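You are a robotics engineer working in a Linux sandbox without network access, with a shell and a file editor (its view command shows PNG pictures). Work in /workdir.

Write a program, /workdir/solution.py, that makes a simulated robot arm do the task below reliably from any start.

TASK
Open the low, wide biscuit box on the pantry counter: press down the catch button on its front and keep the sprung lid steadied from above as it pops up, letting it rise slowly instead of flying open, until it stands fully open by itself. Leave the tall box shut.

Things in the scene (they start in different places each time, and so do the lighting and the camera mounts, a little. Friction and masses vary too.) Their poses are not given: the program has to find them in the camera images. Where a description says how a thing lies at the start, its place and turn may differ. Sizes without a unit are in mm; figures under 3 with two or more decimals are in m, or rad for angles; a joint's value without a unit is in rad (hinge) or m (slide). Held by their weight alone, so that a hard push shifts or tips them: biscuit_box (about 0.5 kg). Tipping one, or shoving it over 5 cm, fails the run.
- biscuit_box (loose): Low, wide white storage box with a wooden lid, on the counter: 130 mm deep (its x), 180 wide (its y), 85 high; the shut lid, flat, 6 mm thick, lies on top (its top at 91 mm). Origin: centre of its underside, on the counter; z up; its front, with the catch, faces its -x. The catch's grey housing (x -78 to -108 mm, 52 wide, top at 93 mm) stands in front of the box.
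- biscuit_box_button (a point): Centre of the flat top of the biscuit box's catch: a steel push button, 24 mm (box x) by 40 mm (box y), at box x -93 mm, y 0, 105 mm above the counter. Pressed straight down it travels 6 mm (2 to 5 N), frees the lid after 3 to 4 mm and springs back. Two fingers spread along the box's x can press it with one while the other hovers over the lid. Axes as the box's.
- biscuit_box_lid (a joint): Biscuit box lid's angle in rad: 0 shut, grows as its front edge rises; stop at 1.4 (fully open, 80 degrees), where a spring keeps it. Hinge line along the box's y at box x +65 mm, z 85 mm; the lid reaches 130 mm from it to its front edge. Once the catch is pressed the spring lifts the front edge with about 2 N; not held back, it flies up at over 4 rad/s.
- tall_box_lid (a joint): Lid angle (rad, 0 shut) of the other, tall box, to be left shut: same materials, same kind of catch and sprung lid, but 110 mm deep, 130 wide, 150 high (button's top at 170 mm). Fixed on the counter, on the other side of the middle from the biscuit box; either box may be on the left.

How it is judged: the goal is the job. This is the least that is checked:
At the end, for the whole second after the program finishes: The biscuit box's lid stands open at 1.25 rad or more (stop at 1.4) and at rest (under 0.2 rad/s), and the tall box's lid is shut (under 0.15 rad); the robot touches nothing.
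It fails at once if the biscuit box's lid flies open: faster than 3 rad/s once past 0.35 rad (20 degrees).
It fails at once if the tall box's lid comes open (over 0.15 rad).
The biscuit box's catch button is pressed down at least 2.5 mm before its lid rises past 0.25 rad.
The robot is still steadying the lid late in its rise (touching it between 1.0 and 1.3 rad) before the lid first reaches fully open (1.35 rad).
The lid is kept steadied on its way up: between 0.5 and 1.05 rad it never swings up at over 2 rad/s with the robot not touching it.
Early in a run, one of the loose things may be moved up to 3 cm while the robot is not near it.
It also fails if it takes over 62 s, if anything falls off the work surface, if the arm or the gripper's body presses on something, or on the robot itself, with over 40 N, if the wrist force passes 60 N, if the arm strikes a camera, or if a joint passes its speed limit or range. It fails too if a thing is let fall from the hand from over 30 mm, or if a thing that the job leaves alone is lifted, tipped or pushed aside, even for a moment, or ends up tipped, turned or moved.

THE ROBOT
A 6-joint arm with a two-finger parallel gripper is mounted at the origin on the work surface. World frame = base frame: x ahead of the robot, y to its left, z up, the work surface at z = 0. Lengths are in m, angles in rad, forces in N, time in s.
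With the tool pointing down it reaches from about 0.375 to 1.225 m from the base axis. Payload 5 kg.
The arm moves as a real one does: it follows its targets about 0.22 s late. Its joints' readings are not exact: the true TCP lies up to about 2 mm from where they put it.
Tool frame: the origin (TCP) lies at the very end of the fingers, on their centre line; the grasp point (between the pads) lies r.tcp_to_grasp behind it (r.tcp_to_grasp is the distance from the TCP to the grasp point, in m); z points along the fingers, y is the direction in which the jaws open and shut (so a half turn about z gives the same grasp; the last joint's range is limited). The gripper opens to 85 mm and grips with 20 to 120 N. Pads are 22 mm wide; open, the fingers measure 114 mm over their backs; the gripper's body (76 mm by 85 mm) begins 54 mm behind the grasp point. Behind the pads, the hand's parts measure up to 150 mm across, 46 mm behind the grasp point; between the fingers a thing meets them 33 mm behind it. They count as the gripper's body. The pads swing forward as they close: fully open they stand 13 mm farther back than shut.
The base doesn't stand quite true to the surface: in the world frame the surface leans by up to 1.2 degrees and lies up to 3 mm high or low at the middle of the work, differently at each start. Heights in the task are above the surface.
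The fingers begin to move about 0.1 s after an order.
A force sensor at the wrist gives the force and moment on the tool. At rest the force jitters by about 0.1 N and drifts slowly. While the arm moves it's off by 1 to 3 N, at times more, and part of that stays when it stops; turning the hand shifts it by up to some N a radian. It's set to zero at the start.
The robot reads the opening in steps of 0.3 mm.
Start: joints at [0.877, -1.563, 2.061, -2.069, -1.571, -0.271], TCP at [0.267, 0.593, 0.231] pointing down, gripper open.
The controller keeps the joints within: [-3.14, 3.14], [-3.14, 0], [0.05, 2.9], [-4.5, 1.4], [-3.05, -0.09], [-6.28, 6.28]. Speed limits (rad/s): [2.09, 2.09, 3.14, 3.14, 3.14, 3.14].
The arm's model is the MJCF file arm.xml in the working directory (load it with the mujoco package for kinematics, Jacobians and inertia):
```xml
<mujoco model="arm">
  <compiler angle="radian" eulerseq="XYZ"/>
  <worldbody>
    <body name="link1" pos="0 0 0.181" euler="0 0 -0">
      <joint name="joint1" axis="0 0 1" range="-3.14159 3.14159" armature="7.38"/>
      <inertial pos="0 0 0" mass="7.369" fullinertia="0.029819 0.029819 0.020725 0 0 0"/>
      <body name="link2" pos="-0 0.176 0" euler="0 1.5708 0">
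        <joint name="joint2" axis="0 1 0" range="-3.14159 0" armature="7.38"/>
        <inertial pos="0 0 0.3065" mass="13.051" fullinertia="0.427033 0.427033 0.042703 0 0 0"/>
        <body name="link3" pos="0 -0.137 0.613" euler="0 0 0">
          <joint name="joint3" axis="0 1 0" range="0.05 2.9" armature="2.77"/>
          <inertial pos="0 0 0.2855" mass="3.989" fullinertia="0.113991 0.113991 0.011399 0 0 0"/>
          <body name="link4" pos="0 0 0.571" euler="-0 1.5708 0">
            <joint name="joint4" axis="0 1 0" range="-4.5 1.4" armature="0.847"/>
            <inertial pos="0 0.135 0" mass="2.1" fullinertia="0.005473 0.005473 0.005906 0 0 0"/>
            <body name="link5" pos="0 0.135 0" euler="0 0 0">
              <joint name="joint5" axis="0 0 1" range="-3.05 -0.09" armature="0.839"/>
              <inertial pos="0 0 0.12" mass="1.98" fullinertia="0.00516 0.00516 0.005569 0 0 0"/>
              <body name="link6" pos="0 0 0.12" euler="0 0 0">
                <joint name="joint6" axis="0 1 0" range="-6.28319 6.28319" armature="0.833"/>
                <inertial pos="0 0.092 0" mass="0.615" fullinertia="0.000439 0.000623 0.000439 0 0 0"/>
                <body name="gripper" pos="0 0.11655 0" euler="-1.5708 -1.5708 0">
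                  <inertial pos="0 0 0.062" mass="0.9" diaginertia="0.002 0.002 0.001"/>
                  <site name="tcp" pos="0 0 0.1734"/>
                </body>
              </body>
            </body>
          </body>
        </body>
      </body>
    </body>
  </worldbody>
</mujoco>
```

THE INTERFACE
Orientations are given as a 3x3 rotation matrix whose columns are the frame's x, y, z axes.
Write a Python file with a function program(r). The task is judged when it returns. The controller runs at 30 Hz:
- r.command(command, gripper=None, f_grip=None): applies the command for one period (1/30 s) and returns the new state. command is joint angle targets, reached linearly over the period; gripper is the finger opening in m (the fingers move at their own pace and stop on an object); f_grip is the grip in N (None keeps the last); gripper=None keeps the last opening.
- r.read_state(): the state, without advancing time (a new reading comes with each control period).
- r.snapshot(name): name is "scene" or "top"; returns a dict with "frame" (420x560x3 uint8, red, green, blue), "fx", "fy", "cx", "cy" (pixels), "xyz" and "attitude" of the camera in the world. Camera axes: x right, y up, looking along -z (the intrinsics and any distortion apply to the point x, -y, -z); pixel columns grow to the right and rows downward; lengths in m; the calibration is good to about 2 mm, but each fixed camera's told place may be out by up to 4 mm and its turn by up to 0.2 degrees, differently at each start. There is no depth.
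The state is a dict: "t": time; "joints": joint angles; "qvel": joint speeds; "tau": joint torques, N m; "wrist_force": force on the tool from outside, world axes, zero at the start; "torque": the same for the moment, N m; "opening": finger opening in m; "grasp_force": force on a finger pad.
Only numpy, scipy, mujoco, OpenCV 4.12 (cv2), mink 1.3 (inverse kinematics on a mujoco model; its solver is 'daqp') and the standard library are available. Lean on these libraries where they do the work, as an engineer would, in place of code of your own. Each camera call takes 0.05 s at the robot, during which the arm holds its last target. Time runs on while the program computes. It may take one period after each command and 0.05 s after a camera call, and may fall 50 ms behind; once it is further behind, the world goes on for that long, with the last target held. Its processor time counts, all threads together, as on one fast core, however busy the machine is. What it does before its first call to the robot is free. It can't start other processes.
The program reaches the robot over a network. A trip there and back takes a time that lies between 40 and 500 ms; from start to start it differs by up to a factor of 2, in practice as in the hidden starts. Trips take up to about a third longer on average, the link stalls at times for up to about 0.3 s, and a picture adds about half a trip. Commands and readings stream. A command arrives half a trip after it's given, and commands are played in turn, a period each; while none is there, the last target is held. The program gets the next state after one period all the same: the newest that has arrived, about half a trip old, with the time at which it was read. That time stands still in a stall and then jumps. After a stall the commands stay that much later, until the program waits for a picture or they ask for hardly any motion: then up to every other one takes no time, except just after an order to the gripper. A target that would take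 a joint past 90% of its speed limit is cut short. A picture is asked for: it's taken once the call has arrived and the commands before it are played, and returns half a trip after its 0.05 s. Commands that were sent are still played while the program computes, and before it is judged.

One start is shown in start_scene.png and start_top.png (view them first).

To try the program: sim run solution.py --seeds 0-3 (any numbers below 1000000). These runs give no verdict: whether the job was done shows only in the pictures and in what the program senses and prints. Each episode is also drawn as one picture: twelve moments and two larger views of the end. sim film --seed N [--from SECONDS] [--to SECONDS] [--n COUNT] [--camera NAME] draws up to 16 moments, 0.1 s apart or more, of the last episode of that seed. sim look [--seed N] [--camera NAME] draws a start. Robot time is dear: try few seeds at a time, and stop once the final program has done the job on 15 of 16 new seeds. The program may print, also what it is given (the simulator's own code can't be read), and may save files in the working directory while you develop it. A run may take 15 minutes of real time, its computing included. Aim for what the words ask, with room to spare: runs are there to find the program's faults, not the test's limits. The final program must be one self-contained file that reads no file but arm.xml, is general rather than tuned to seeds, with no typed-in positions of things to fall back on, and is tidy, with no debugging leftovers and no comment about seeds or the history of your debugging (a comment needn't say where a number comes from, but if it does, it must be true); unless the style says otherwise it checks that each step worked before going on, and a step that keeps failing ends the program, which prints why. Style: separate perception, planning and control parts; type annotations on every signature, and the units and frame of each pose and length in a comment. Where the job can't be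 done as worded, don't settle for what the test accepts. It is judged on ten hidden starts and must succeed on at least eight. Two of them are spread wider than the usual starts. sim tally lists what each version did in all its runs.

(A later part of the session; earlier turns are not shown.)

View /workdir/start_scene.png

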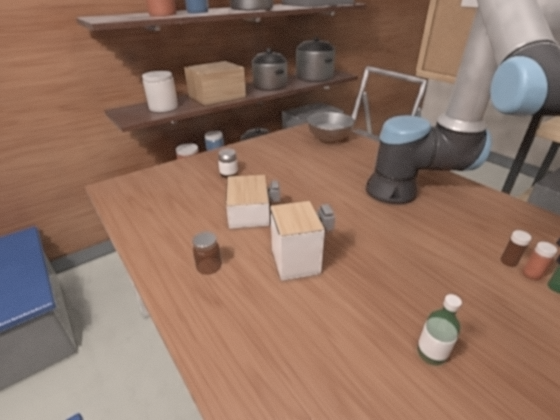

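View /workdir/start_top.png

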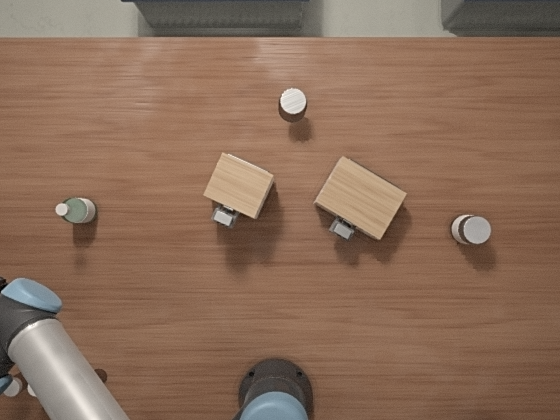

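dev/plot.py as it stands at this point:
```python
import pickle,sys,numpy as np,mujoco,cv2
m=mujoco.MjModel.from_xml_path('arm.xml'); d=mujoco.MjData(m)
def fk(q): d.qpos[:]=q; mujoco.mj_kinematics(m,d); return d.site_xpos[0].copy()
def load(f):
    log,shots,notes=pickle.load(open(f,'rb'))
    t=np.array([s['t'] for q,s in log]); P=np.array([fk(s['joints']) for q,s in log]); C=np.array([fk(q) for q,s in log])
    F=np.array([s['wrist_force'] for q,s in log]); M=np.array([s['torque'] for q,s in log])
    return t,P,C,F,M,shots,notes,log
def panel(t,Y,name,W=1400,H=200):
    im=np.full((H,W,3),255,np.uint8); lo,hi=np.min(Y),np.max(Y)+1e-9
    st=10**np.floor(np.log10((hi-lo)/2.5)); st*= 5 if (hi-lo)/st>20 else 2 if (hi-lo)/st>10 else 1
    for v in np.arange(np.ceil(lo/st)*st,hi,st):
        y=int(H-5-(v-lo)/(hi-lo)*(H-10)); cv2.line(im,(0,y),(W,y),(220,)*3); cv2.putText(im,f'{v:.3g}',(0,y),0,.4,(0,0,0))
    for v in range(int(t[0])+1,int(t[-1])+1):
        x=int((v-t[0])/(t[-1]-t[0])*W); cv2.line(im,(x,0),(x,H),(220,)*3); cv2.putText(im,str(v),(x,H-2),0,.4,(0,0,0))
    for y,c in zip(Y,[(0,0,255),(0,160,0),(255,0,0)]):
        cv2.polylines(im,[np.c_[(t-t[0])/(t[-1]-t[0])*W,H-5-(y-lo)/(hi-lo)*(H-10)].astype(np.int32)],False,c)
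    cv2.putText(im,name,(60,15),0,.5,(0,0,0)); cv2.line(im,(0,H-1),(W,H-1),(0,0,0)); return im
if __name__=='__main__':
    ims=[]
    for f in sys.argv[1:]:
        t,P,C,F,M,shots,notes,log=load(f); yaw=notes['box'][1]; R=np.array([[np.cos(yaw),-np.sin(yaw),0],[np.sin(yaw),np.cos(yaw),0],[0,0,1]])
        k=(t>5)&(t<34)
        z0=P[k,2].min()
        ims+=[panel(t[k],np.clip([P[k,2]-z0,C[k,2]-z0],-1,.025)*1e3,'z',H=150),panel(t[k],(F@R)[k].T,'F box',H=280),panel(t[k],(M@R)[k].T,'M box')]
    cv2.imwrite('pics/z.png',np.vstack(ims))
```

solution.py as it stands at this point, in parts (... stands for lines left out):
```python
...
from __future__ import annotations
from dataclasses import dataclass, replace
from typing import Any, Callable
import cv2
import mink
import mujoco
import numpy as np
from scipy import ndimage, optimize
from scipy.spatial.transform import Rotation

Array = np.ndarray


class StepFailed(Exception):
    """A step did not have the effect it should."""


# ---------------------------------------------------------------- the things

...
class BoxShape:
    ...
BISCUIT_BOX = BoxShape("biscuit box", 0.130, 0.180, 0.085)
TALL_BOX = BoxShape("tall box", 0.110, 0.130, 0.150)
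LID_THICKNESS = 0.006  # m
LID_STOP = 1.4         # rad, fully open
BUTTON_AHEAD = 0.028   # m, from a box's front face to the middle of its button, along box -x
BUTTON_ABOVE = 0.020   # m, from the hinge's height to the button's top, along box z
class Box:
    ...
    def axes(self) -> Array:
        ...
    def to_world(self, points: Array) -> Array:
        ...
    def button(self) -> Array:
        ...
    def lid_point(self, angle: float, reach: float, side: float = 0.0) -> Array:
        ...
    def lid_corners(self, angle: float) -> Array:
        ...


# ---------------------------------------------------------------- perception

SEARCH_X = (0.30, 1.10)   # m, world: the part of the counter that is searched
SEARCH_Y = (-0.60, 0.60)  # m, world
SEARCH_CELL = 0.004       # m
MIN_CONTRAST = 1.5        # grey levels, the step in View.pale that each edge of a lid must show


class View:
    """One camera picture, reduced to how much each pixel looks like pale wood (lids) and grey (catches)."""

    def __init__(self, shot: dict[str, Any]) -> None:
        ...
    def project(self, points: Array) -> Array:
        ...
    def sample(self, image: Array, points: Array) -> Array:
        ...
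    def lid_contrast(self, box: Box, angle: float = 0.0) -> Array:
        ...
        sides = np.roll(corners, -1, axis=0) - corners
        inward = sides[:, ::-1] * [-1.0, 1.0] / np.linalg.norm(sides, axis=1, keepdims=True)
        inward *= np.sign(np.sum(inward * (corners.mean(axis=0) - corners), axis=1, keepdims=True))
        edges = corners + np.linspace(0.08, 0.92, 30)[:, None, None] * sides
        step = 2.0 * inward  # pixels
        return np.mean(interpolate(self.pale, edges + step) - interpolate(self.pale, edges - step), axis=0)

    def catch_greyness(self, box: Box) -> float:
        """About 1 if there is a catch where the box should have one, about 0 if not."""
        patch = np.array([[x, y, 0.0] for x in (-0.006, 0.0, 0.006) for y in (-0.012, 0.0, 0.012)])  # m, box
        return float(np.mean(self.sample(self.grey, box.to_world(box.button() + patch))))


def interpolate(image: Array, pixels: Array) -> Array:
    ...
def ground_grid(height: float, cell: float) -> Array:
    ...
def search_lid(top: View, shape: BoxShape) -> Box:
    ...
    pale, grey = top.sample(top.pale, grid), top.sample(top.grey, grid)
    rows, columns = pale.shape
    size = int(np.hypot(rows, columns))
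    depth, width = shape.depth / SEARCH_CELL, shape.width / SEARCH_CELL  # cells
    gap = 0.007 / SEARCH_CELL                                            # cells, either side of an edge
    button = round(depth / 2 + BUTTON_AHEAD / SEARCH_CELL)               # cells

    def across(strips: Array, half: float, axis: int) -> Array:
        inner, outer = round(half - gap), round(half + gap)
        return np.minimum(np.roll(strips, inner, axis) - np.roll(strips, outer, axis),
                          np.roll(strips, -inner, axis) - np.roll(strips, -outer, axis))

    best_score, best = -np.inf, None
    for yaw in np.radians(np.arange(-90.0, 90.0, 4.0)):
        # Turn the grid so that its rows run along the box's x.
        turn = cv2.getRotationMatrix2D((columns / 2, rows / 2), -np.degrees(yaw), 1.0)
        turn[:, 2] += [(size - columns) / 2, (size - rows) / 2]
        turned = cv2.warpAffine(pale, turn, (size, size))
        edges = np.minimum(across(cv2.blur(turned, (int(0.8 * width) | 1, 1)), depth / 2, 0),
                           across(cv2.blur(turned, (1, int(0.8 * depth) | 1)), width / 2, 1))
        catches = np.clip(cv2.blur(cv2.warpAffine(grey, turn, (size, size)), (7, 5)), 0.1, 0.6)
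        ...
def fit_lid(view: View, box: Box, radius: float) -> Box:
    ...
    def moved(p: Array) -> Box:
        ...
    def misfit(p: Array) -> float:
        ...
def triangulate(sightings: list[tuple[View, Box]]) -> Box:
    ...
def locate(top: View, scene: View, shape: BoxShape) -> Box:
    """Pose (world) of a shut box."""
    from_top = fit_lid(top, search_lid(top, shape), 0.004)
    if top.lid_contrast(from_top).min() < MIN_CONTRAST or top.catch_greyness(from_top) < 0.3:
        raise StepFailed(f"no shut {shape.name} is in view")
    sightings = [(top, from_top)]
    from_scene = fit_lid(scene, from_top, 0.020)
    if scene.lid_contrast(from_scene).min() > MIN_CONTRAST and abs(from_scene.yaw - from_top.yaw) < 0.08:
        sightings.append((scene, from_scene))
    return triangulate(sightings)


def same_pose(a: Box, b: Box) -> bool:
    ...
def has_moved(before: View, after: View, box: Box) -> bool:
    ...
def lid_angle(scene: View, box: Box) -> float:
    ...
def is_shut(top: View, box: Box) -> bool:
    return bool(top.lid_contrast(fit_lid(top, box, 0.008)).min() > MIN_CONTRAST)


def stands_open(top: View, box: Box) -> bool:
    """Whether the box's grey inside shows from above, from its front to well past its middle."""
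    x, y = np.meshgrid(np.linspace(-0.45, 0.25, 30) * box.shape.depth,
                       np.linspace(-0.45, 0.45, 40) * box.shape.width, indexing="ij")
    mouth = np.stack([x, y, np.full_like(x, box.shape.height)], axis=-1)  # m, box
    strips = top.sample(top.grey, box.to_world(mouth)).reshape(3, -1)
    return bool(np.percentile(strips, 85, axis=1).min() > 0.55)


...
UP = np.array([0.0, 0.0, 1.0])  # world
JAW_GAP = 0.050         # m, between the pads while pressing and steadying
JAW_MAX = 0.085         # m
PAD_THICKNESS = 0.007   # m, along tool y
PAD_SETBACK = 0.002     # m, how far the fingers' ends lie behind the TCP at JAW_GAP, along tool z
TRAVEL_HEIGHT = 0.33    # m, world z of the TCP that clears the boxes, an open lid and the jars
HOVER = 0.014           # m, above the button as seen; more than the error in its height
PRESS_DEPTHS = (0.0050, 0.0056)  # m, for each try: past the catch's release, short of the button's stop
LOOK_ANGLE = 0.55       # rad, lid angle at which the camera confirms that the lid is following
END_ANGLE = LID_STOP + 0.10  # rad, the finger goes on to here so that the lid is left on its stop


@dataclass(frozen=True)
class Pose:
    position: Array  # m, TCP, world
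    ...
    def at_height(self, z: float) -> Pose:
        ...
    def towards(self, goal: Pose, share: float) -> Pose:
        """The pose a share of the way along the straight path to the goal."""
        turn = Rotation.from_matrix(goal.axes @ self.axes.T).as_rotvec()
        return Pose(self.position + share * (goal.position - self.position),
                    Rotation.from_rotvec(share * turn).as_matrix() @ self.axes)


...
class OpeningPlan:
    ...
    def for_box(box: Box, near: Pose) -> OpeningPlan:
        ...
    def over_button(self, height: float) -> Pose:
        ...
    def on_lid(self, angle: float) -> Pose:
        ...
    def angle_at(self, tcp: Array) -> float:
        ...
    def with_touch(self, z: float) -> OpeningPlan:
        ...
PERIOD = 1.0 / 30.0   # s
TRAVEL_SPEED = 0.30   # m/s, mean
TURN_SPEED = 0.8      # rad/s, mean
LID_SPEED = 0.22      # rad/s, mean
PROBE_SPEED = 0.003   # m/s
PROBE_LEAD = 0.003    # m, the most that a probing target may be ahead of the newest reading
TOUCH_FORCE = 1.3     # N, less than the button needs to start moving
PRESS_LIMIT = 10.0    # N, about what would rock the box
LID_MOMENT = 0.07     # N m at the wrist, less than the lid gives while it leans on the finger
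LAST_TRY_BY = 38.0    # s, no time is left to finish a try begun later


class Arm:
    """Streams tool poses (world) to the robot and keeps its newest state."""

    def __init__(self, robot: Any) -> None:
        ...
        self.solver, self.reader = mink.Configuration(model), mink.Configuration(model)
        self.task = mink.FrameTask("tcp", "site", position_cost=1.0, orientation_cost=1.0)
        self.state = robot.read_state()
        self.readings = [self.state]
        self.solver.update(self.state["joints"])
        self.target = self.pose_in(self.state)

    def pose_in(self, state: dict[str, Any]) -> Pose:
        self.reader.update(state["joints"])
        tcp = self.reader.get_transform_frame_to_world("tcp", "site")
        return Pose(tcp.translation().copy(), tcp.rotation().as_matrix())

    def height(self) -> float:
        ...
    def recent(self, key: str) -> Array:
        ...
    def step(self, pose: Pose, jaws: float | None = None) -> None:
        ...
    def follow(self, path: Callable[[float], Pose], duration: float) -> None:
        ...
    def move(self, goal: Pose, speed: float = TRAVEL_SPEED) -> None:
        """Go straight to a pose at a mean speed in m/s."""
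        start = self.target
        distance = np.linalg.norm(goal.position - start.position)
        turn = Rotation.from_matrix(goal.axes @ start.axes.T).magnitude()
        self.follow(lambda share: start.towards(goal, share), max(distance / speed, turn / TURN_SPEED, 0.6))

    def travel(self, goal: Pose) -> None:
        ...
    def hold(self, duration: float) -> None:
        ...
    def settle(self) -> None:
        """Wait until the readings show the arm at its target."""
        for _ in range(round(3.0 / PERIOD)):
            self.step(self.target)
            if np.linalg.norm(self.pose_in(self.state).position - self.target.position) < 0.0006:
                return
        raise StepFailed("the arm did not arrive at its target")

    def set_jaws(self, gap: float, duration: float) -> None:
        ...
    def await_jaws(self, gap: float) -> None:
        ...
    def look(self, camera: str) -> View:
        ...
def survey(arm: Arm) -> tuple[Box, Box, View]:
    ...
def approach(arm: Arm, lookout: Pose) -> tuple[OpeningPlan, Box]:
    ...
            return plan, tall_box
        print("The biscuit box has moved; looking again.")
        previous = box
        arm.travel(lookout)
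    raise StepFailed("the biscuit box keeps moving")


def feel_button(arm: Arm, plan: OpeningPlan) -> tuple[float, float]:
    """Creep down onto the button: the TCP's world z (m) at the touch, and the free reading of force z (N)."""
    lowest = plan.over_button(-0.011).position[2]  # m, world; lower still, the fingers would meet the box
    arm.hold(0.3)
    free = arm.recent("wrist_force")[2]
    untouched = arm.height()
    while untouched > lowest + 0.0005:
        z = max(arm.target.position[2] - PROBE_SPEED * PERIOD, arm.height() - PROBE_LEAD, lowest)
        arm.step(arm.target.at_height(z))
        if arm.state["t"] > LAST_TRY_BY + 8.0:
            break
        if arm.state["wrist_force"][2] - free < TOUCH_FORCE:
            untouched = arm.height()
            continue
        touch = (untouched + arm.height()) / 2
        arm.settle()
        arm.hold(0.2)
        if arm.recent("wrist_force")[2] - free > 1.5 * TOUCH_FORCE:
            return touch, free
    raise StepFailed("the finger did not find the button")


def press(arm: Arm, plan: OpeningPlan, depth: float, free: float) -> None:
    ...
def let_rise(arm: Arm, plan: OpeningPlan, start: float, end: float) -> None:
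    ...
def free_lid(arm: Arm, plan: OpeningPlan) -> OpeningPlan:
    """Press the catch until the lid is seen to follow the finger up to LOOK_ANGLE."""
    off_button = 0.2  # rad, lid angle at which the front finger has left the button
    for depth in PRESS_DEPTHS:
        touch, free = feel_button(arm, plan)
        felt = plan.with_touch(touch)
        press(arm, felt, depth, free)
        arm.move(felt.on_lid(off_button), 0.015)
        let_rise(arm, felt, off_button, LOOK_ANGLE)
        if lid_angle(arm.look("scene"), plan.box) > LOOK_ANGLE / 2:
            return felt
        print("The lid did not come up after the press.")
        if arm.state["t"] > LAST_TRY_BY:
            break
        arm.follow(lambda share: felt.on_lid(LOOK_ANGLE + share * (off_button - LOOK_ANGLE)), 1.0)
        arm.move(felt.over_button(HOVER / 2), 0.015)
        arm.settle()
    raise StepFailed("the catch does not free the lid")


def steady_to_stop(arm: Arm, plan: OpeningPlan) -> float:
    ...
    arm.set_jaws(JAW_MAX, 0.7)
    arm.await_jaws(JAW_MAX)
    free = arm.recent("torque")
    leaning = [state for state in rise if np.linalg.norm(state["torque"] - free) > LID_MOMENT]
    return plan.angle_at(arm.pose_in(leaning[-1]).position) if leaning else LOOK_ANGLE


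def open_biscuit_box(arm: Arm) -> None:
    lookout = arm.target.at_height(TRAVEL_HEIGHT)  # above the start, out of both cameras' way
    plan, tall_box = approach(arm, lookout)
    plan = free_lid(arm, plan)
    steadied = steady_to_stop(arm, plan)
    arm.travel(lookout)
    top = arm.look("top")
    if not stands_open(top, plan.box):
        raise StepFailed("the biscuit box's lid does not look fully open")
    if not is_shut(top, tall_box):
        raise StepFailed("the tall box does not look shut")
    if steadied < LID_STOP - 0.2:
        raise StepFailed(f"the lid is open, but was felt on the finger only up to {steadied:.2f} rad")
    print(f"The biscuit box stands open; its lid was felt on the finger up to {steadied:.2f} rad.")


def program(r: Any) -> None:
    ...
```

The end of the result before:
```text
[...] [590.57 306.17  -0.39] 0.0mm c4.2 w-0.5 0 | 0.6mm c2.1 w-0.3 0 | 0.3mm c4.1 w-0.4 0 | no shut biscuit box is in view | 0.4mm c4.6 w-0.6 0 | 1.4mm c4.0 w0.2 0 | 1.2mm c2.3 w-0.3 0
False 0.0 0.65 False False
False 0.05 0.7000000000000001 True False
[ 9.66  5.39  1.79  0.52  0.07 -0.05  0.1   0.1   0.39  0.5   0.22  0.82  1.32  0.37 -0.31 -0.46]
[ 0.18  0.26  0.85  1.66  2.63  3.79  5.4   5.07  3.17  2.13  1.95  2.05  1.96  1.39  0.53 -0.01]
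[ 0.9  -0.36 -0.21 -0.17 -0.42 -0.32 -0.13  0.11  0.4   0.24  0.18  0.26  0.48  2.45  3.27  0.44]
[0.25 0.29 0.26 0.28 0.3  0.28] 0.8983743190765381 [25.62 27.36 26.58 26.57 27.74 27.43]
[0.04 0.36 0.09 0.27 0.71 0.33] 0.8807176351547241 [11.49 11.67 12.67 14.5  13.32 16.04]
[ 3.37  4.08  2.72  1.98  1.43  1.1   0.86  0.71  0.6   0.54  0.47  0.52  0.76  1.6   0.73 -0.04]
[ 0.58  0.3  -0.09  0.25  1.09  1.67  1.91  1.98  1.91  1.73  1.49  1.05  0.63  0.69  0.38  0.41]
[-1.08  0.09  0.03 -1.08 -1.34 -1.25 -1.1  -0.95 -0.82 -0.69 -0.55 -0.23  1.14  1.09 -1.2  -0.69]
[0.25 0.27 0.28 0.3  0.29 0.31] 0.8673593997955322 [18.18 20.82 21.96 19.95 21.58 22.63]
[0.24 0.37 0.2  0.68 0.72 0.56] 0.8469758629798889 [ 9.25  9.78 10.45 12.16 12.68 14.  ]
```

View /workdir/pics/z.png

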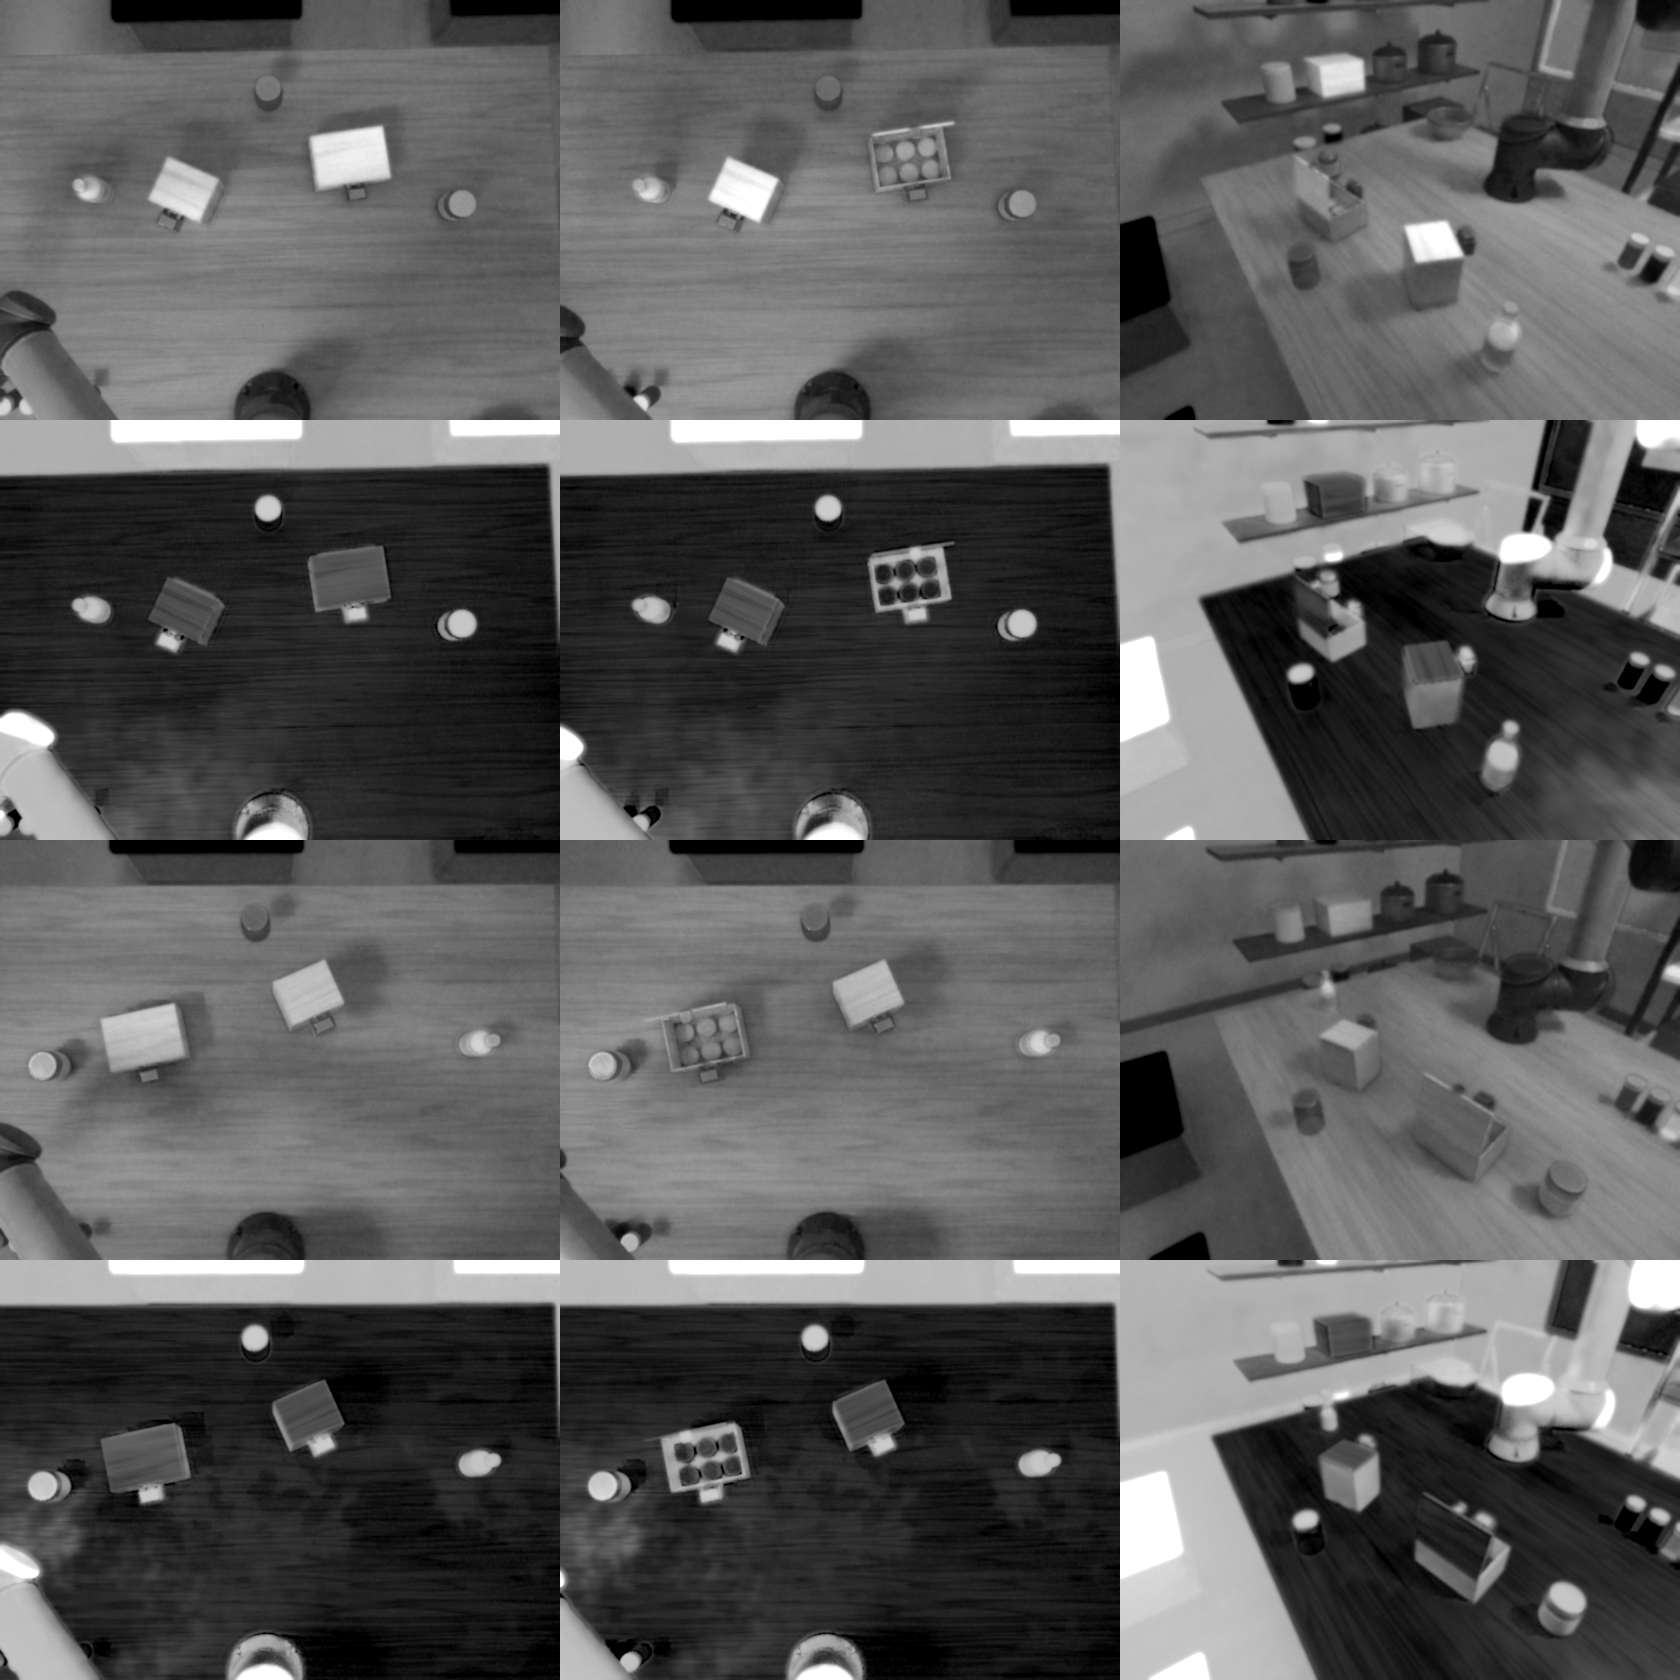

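```bash
cd /workdir; python - <<'E'
s=open('solution.py').read()
def rep(a,b):
    global s
    assert s.count(a)==1,a
    s=s.replace(a,b)
rep('''    def across(strips: Array, half: float, axis: int) -> Array:
        inner, outer = round(half - gap), round(half + gap)
        return np.minimum(np.roll(strips, inner, axis) - np.roll(strips, outer, axis),
                          np.roll(strips, -inner, axis) - np.roll(strips, -outer, axis))
''','''    def edge_pair(strips: Array, half: float, axis: int) -> Array:
        """Evidence, 0 to 1, for two edges `half` cells to either side; a strong one cannot stand in for both."""
        inner, outer = round(half - gap), round(half + gap)
        a, b = (np.maximum(np.roll(strips, side * inner, axis) - np.roll(strips, side * outer, axis), 0.3)
                for side in (1, -1))
        return a / (a + 4.0) * b / (b + 4.0)
''')
rep('''        edges = np.minimum(across(cv2.blur(turned, (int(0.8 * width) | 1, 1)), depth / 2, 0),
                           across(cv2.blur(turned, (1, int(0.8 * depth) | 1)), width / 2, 1))
''','''        edges = (edge_pair(cv2.blur(turned, (int(0.8 * width) | 1, 1)), depth / 2, 0)
                 * edge_pair(cv2.blur(turned, (1, int(0.8 * depth) | 1)), width / 2, 1))
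''')
rep('''    def catch_greyness(''','''    def shows_shut_lid(self, box: Box) -> bool:
        """Whether at least three edges of the shut lid show where they should."""
        return bool(np.sort(self.lid_contrast(box))[1] > MIN_CONTRAST)

    def catch_greyness(''')
rep("the step in View.pale that each edge of a lid must show","the step in View.pale at which a lid's edge counts as seen")
rep("if top.lid_contrast(from_top).min() < MIN_CONTRAST or","if not top.shows_shut_lid(from_top) or")
rep("if scene.lid_contrast(from_scene).min() > MIN_CONTRAST and","if scene.shows_shut_lid(from_scene) and")
rep("return bool(top.lid_contrast(fit_lid(top, box, 0.008)).min() > MIN_CONTRAST)","return top.shows_shut_lid(fit_lid(top, box, 0.008))")
rep("search_lid(top, shape), 0.004)","search_lid(top, shape), 0.008)")
rep('''grey inside shows from above, from its front to well past its middle."""
    x, y = np.meshgrid(np.linspace(-0.45, 0.25, 30) * box.shape.depth,
                       np.linspace(-0.45, 0.45, 40) * box.shape.width, indexing="ij")''','''grey rim or inside shows from above, from its front to well past its middle."""
    x, y = np.meshgrid(np.linspace(-0.45, 0.25, 30) * box.shape.depth,
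                       np.linspace(-0.48, 0.48, 80) * box.shape.width, indexing="ij")''')
rep('''    strips = top.sample(top.grey, box.to_world(mouth)).reshape(3, -1)
    return bool(np.percentile(strips, 85, axis=1).min() > 0.55)''','''    greyest = top.sample(top.grey, box.to_world(mouth)).max(axis=1)
    return bool(np.percentile(greyest, 10) > 0.5)''')
rep("LOOK_ANGLE = 0.55       # rad, lid angle at which the camera confirms that the lid is following","CLEAR_ANGLE = 0.22      # rad, lid angle by which the front finger has left the button\nCHECK_ANGLE = 0.55      # rad, lid angle by which the lid must be known to follow the finger")
s=s.replace("LOOK_ANGLE","CHECK_ANGLE")
a=s.index("def feel_button("); b=s.index("def open_biscuit_box")
s=s[:a]+'''def feel_button(arm: Arm, plan: OpeningPlan, free_force: float) -> float:
    """Creep down until force z passes its free reading (N); returns the TCP's world z (m) at the touch."""
    lowest = plan.over_button(-0.011).position[2]  # m, world; lower still, the fingers would meet the box
    untouched = arm.height()                       # m, world
    deadline = arm.state["t"] + 14.0               # s
    while untouched > lowest + 0.0005 and arm.state["t"] < deadline:
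        z = max(arm.target.position[2] - PROBE_SPEED * PERIOD, arm.height() - PROBE_LEAD, lowest)
        arm.step(arm.target.at_height(z))
        if arm.state["wrist_force"][2] - free_force < TOUCH_FORCE:
            untouched = arm.height()
            continue
        touch = (untouched + arm.height()) / 2
        arm.settle()
        arm.hold(0.2)
        if arm.recent("wrist_force")[2] - free_force > 1.4 * TOUCH_FORCE:
            return touch
        # The sensor had only wandered.
        free_force, untouched = arm.recent("wrist_force")[2], arm.height()
    raise StepFailed("the finger did not find the button")


def press(arm: Arm, plan: OpeningPlan, depth: float, free_force: float) -> None:
    """Push the button `depth` m down, or until force z is PRESS_LIMIT over its free reading (N)."""
    bottom = plan.over_button(-depth).position[2]  # m, world
    for _ in range(round((depth / PROBE_SPEED + 2.0) / PERIOD)):
        arm.step(arm.target.at_height(max(arm.target.position[2] - PROBE_SPEED * PERIOD, bottom)))
        if arm.state["wrist_force"][2] - free_force > PRESS_LIMIT:
            return
        if arm.height() < bottom + 0.0004:
            break
    arm.hold(0.3)


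def lead_lid(arm: Arm, plan: OpeningPlan, start: float, end: float) -> list[State]:
    """Take the rear finger along the lid's arc from one angle to another (rad); returns the readings."""
    first = len(arm.readings)
    arm.follow(lambda share: plan.on_lid(start + share * (end - start)), abs(end - start) / LID_SPEED)
    arm.settle()
    return arm.readings[first:]


def loaded(readings: list[State], free_moment: Array) -> Array:
    """For each reading, whether the wrist moment has lastingly left its free value (N m, world)."""
    moments = [np.linalg.norm(state["torque"] - free_moment) for state in readings]
    return ndimage.median_filter(moments, size=7, mode="nearest") > LID_MOMENT


def free_lid(arm: Arm, plan: OpeningPlan) -> OpeningPlan:
    """Press the catch until the lid follows the finger up to CHECK_ANGLE; returns the plan as felt."""
    for depth in PRESS_DEPTHS:
        arm.hold(0.3)
        free_force, free_moment = arm.recent("wrist_force")[2], arm.recent("torque")
        felt = plan.with_touch(feel_button(arm, plan, free_force))
        press(arm, felt, depth, free_force)
        arm.move(felt.on_lid(CLEAR_ANGLE), 0.015)
        rise = lead_lid(arm, felt, CLEAR_ANGLE, CHECK_ANGLE)
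        lid_felt = loaded(rise[len(rise) // 2:], free_moment).mean() > 0.5
        if lid_felt or lid_angle(arm.look("scene"), plan.box) > CHECK_ANGLE / 2:
            return felt
        print("The lid did not come up after the press.")
        if arm.state["t"] > LAST_TRY_BY:
            break
        lead_lid(arm, felt, CHECK_ANGLE, CLEAR_ANGLE)
    raise StepFailed("the catch does not free the lid")


def steady_to_stop(arm: Arm, plan: OpeningPlan) -> float:
    """Lead the lid onto its stop and let go; returns the angle (rad) up to which it leant on the finger."""
    rise = lead_lid(arm, plan, CHECK_ANGLE, END_ANGLE)
    # Opening the jaws takes both fingers well clear of the lid and of the tongue on its edge.
    arm.set_jaws(JAW_MAX, 0.7)
    arm.await_jaws(JAW_MAX)
    leaning = np.flatnonzero(loaded(rise, arm.recent("torque")))
    return plan.angle_at(arm.pose_in(rise[leaning[-1]]).position) if leaning.size else CHECK_ANGLE


'''+s[b:]
rep("Array = np.ndarray\n","Array = np.ndarray\nState = dict[str, Any]  # one reading of the robot\n")
rep("state: dict[str, Any]) -> Pose","state: State) -> Pose")
open('solution.py','w').write(s)
E
python dev/tq.py | head -8 ; cat > dev/mk.sh <<'E'
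cd /workdir; cat solution.py > dev/try.py; cat >> dev/try.py <<'X'

_wt=OpeningPlan.with_touch
def _w(self,z):
    p=_wt(self,z); _R[0].note('box',(self.box.origin,self.box.yaw)); print('box',self.box.origin.round(3),round(self.box.yaw,2),'dz mm',round((p.box.origin-self.box.origin)[2]*1e3,1)); return p
OpeningPlan.with_touch=_w
_R=[None]; _p0=program
def program(r):
    _R[0]=r; _p0(r)
X
cat dev/wrap.py >> dev/try.py
E
sh dev/mk.sh; mkdir -p old; mv logs/* old/; sim run dev/try.py --seeds 2-5
```

```text
[ 624.11 -194.57   -1.23] 0.0mm c10.2 w-0.2 0 | 0.5mm c5.7 w-0.5 0 | 0.7mm c13.0 w0.2 0 | 0.5mm c11.7 w-0.9 0 | 0.8mm c8.8 w-0.3 0 | 1.5mm c8.3 w-0.1 0 | 0.1mm c11.6 w-0.1 0
[549.65 256.66   0.91] 0.0mm c8.9 w-0.4 0 | 1.2mm c5.1 w-0.3 0 | 0.2mm c11.5 w0.1 0 | 0.3mm c11.8 w0.1 0 | 0.5mm c5.7 w-0.8 1 | 1.1mm c3.8 w-0.2 0 | 0.3mm c12.7 w-0.5 0
[523.39 287.85   4.06] 0.0mm c6.2 w-0.2 0 | 1.1mm c3.4 w0.1 0 | 0.3mm c7.6 w-1.0 0 | 0.5mm c8.3 w-0.4 0 | 0.4mm c3.8 w-0.3 1 | 0.2mm c2.6 w-0.7 0 | 0.4mm c9.5 w0.2 0
[ 529.88 -240.87   -1.54] 0.0mm c8.4 w0.1 0 | 1.1mm c4.5 w-0.2 0 | 0.7mm c11.1 w0.1 0 | 1.0mm c11.1 w0.2 0 | 0.6mm c7.6 w-0.8 0 | 2.0mm c6.5 w-1.0 0 | 0.8mm c11.6 w-0.2 0
[ 477.93 -228.06   -1.1 ] 0.0mm c8.6 w-0.8 0 | 0.7mm c4.3 w-0.5 0 | 0.3mm c10.5 w-1.0 0 | 0.4mm c10.8 w-1.1 0 | 0.5mm c6.9 w-0.7 1 | 2.3mm c6.4 w-1.0 0 | 0.6mm c11.5 w-1.2 0
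[590.54 306.26  -0.38] 0.0mm c4.2 w-0.5 0 | 0.6mm c2.1 w-0.3 0 | 0.3mm c4.1 w-0.4 0 | 0.6mm c2.7 w-0.3 0 | 0.4mm c4.6 w-0.6 0 | 1.4mm c4.0 w0.2 0 | 1.2mm c2.3 w-0.3 0
False 0.0 0.65 True True
False 0.05 0.7000000000000001 True False
seed 2: ran (28.92 s, 0.43 s of it while the program computed)
  peaks (forces smoothed over 0.04 s; joint_speed as a share of its limit): {'wrist_N': 6.71, 'joint_speed': 0.37}
  printed:
    box [0.55  0.257 0.001] -0.1 dz mm 2.0
    The biscuit box stands open; its lid was felt on the finger up to 1.38 rad.
    /workdir/logs/17644_4258.pkl
seed 3: ran (34.45 s, 0.4 s of it while the program computed)
  peaks (forces smoothed over 0.04 s; joint_speed as a share of its limit): {'wrist_N': 6.14, 'joint_speed': 0.54}
  printed:
    box [ 0.53  -0.24  -0.002] -0.28 dz mm -3.5
    The biscuit box stands open; its lid was felt on the finger up to 1.39 rad.
    /workdir/logs/17645_4260.pkl
seed 4: ran (28.83 s, 0.42 s of it while the program computed)
  peaks (forces smoothed over 0.04 s; joint_speed as a share of its limit): {'wrist_N': 6.38, 'joint_speed': 0.34}
  printed:
    box [ 0.591  0.306 -0.   ] -0.3 dz mm 1.9
    The biscuit box stands open; its lid was felt on the finger up to 1.44 rad.
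    /workdir/logs/17645_4261.pkl
seed 5: ran (33.01 s, 0.41 s of it while the program computed)
  peaks (forces smoothed over 0.04 s; joint_speed as a share of its limit): {'wrist_N': 6.84, 'joint_speed': 0.57}
  printed:
    box [ 0.478 -0.228 -0.001] -0.44 dz mm -3.1
    The biscuit box stands open; its lid was felt on the finger up to 1.43 rad.
    /workdir/logs/17646_4262.pkl
seed 2 drawn, picture: /workdir/pics/film_12_2.png
seed 3 drawn, picture: /workdir/pics/film_12_3.png
seed 4 drawn, picture: /workdir/pics/film_12_4.png
seed 5 drawn, picture: /workdir/pics/film_12_5.png
4 run
```

```bash
cd /workdir; sed -i 's/k=(t>5)&(t<34)/k=(t>7)\&(t<29)/; s/H=150/H=90/; s/H=280/H=190/; s/'"'M box'"')/'"'M box'"',H=130)/' dev/plot.py; python dev/plot.py logs/*.pkl; sim film --seed 5 --from 13 --to 29 --n 16
```

View /workdir/pics/z.png

View /workdir/pics/film_12_5.png

```text
picture: /workdir/pics/part_0_5.png
```

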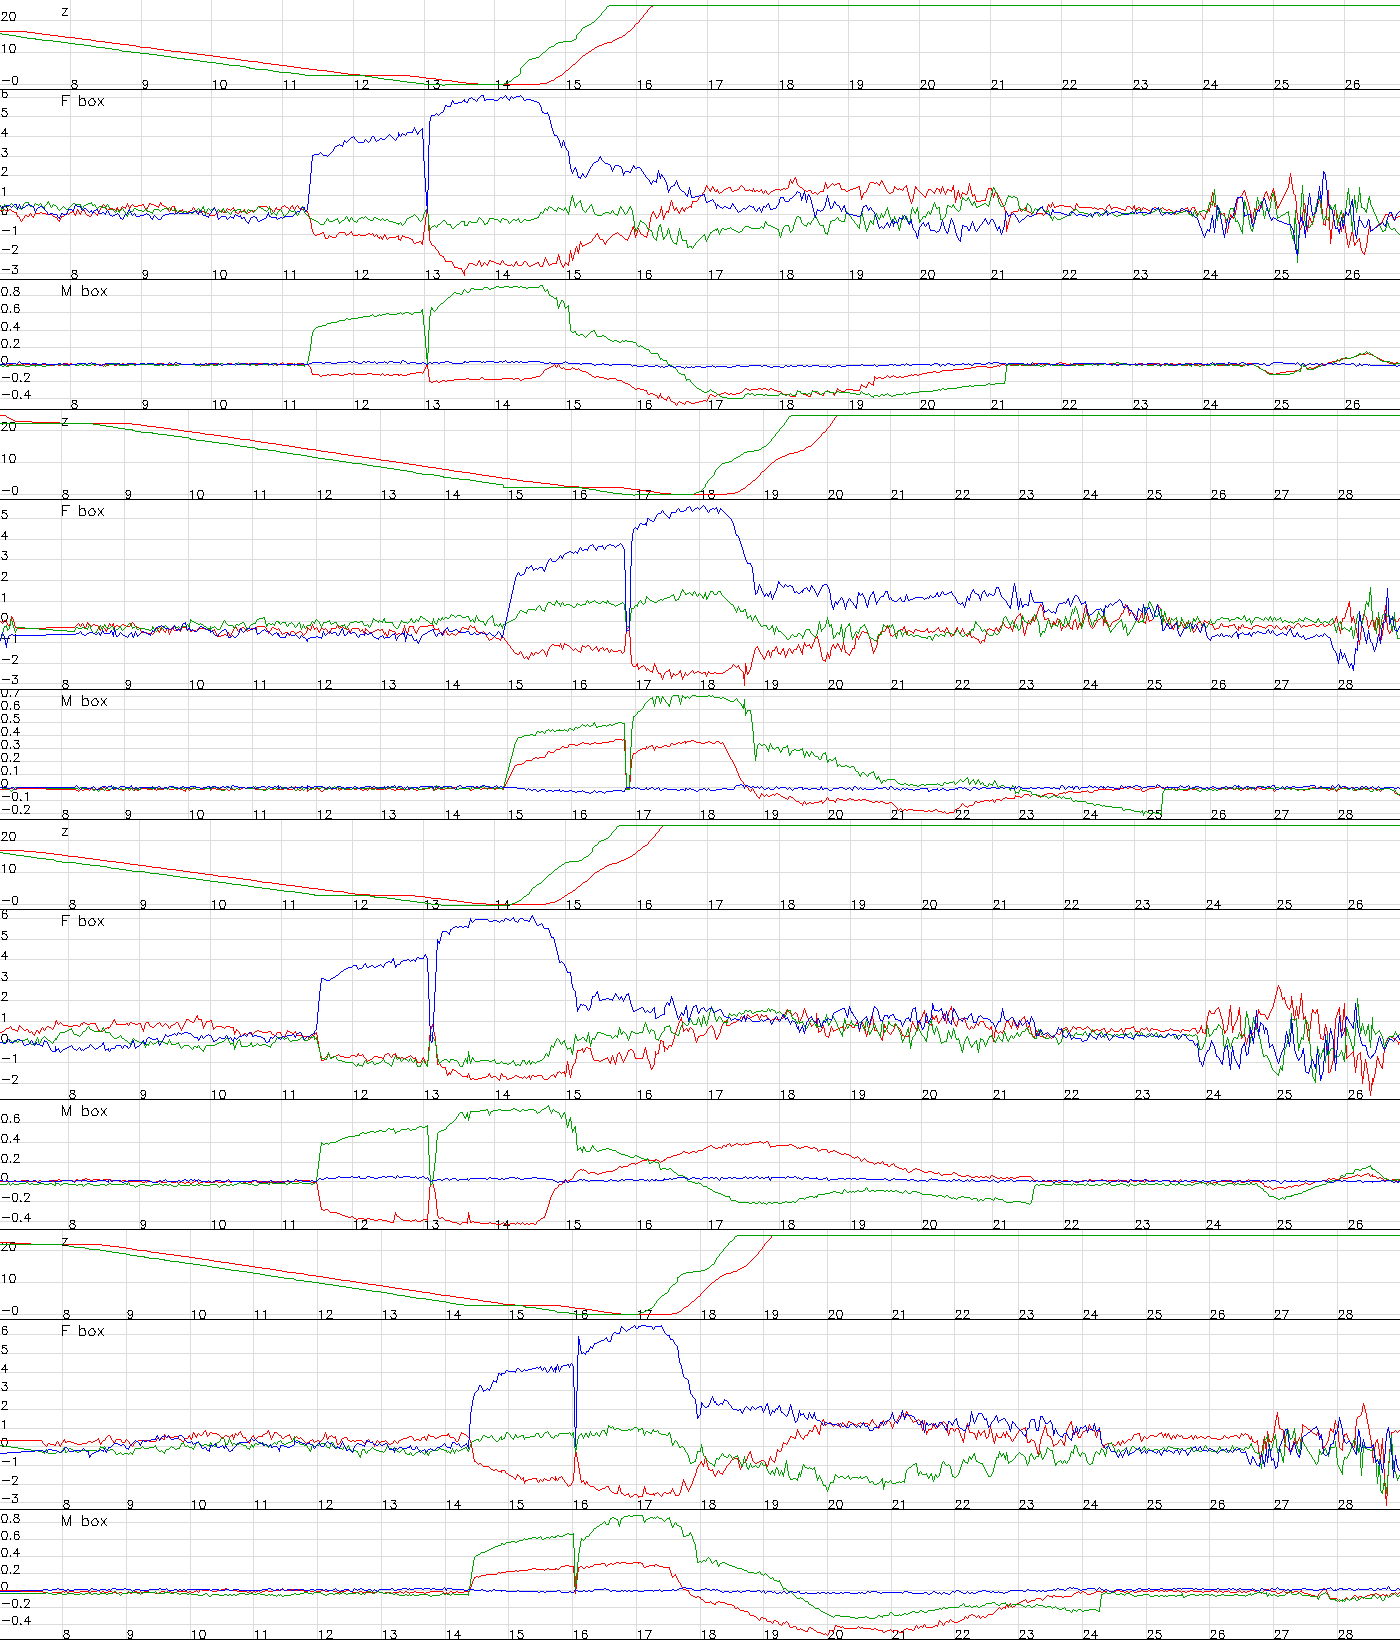

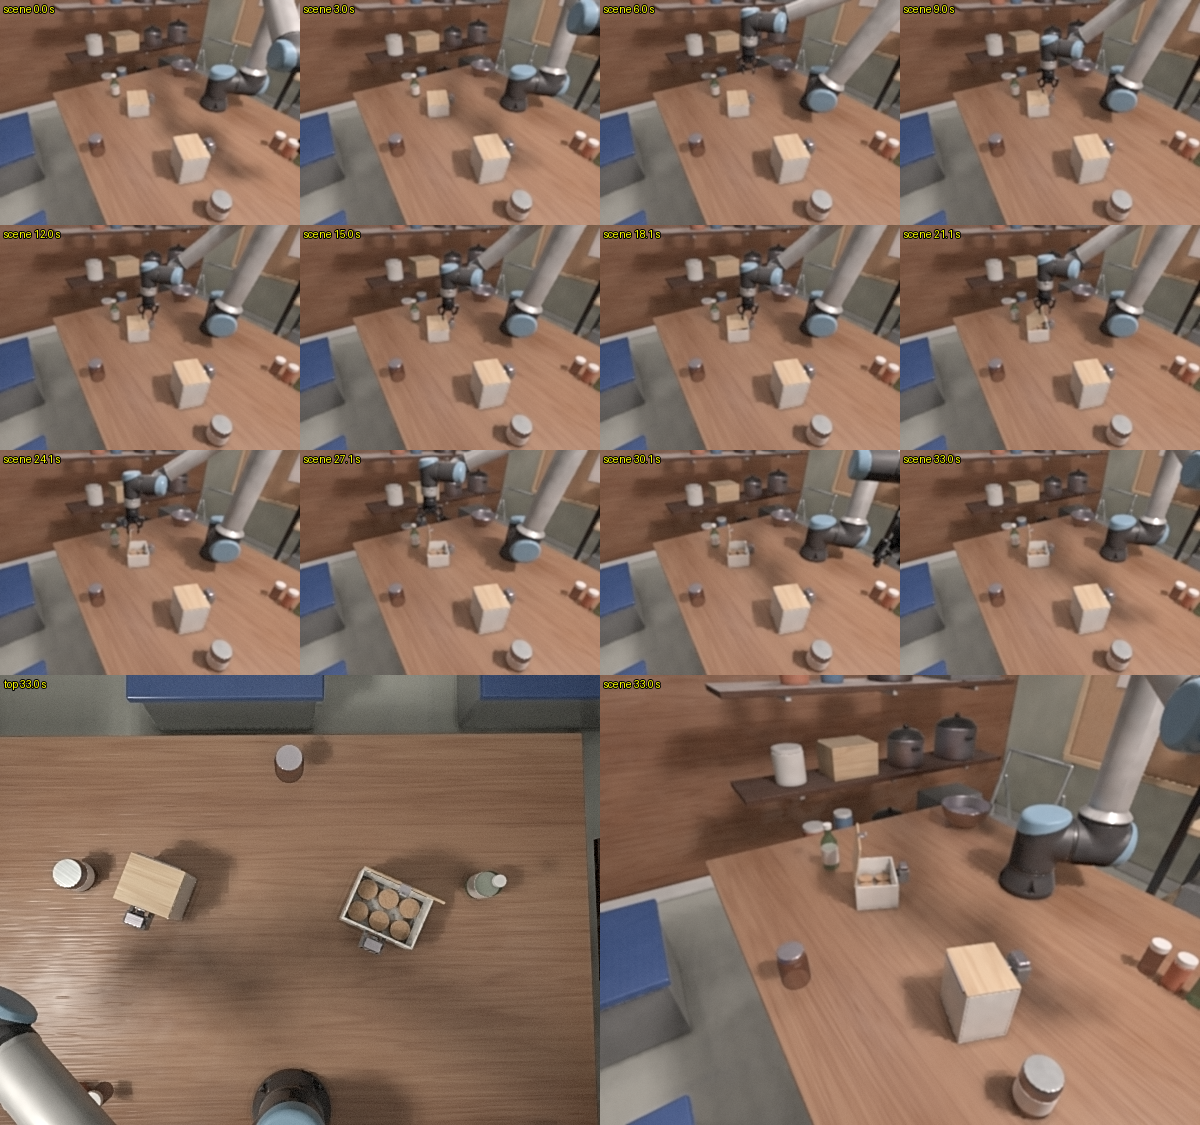

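```bash
cd /workdir; python - <<'E'
s=open('solution.py').read()
def rep(a,b):
    global s
    assert s.count(a)==1,a
    s=s.replace(a,b)
rep('''        """The pose a share of the way along the straight path to the goal."""
        turn = Rotation.from_matrix(goal.axes @ self.axes.T).as_rotvec()
        return Pose(self.position + share * (goal.position - self.position),
                    Rotation.from_rotvec(share * turn).as_matrix() @ self.axes)
''','''        """The pose a share of the way to the goal, on a path that swings round the base rather than past it."""
        start, end = (np.array([np.hypot(x, y), np.arctan2(y, x), z]) for x, y, z in (self.position, goal.position))
        radius, bearing, z = start + share * (end - start)  # m, rad, m; world
        turn = Rotation.from_matrix(goal.axes @ self.axes.T).as_rotvec()
        return Pose(np.array([radius * np.cos(bearing), radius * np.sin(bearing), z]),
                    Rotation.from_rotvec(share * turn).as_matrix() @ self.axes)
''')
rep('"""Go straight to a pose at a mean speed in m/s."""','"""Go to a pose at a mean speed in m/s."""')
rep('''        for _ in range(round(3.0 / PERIOD)):
            self.step(self.target)
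            if np.linalg.norm(self.pose_in(self.state).position - self.target.position) < 0.0006:
                return
        raise StepFailed("the arm did not arrive at its target")
''','''        for _ in range(round(2.5 / PERIOD)):
            self.step(self.target)
            error = np.linalg.norm(self.pose_in(self.state).position - self.target.position)  # m
            if error < 0.0006:
                return
        if error > 0.003:
            raise StepFailed(f"the arm stays {error:.3f} m from its target")
''')
rep("        lead_lid(arm, felt, CHECK_ANGLE, CLEAR_ANGLE)\n","        arm.move(felt.over_button(HOVER / 2), 0.04)\n        arm.settle()\n")
rep("abs(end - start) / LID_SPEED","(end - start) / LID_SPEED")
rep("LAST_TRY_BY = 38.0 ","LAST_TRY_BY = 36.0 ")
open('solution.py','w').write(s)
E
cat > dev/shift.py <<'E'
import sys,pickle; sys.path[:0]=['.','dev']
from solution import *
from plot import load
np.set_printoptions(precision=1,suppress=True)
for f in sys.argv[1:]:
    t,P,C,F,M,shots,notes,log=load(f); box=Box(BISCUIT_BOX,*notes['box'])
    tops=[View(s) for n,_,s in shots if n=='top']; a,b=tops[-2],tops[-1]
    g=np.array([[x,y,0] for x in np.linspace(-.022,.008,20) for y in np.linspace(-.036,.036,40)]); pts=box.to_world(box.button()+g)
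    r=optimize.minimize(lambda d:np.mean((a.sample(a.grey,pts)-b.sample(b.grey,pts+[d[0]/1e3,d[1]/1e3,0]))**2),[0,0],method='Powell').x
    tall=locate(a,View(shots[0][2]),TALL_BOX)
    sc=[View(s) for n,_,s in shots if n=='scene']; d=fit_lid(sc[-1],box,.04).origin-fit_lid(sc[-2],box,.04).origin
    # release depth and margins
    k=np.argmin(P[:,2]); base=np.median(F[k-150:k-120,2]); 
    print(f,'catch moved mm',r,'hover-check mm',np.linalg.norm(d*1e3).round(1),'contrast',a.lid_contrast(fit_lid(a,box,.008)),'jaw',log[k][1]['opening'],'err at bottom',(P[k]-C[:,:][np.argmin(C[:,2])])*1e3)
E
python dev/shift.py logs/*.pkl; mv logs/* old/; sh dev/mk.sh; cp dev/try.py dev/force.py; cat >> dev/force.py <<'E'
PRESS_DEPTHS=(0.0022,0.0056)
LAST_TRY_BY=45
def has_moved(a,b,c): return True
E
sim run dev/force.py --seeds 3
```

```text
logs/17644_4258.pkl catch moved mm [-0.1  0.2] hover-check mm 0.6 contrast [ 9.1  8.5 14.6 11.1] jaw 0.050024 err at bottom [0.1 0.1 0.2]
logs/17645_4260.pkl catch moved mm [ 0.7 -0.2] hover-check mm 0.4 contrast [12.3  8.5 13.8 12.3] jaw 0.050024 err at bottom [ 0.1 -0.1  0.2]
logs/17645_4261.pkl catch moved mm [ 0.  -0.7] hover-check mm 0.9 contrast [9.2 5.8 7.6 3.8] jaw 0.050024 err at bottom [0.1 0.1 0.2]
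logs/17646_4262.pkl catch moved mm [ 1.1 -0.9] hover-check mm 1.6 contrast [13.4  8.6 11.6 12.8] jaw 0.050024 err at bottom [ 0.1 -0.1  0.1]
seed 3: ran (57.57 s, 0.6 s of it while the program computed)
  peaks (forces smoothed over 0.04 s; joint_speed as a share of its limit): {'wrist_N': 6.58, 'joint_speed': 0.42}
  printed:
    The biscuit box has moved; looking again.
    box [ 0.53  -0.24  -0.002] -0.28 dz mm -3.7
    The lid did not come up after the press.
    box [ 0.53  -0.24  -0.002] -0.28 dz mm -3.8
    The biscuit box stands open; its lid was felt on the finger up to 1.39 rad.
    /workdir/logs/17733_8211.pkl
seed 3 drawn, picture: /workdir/pics/film_13_3.png
1 run
```

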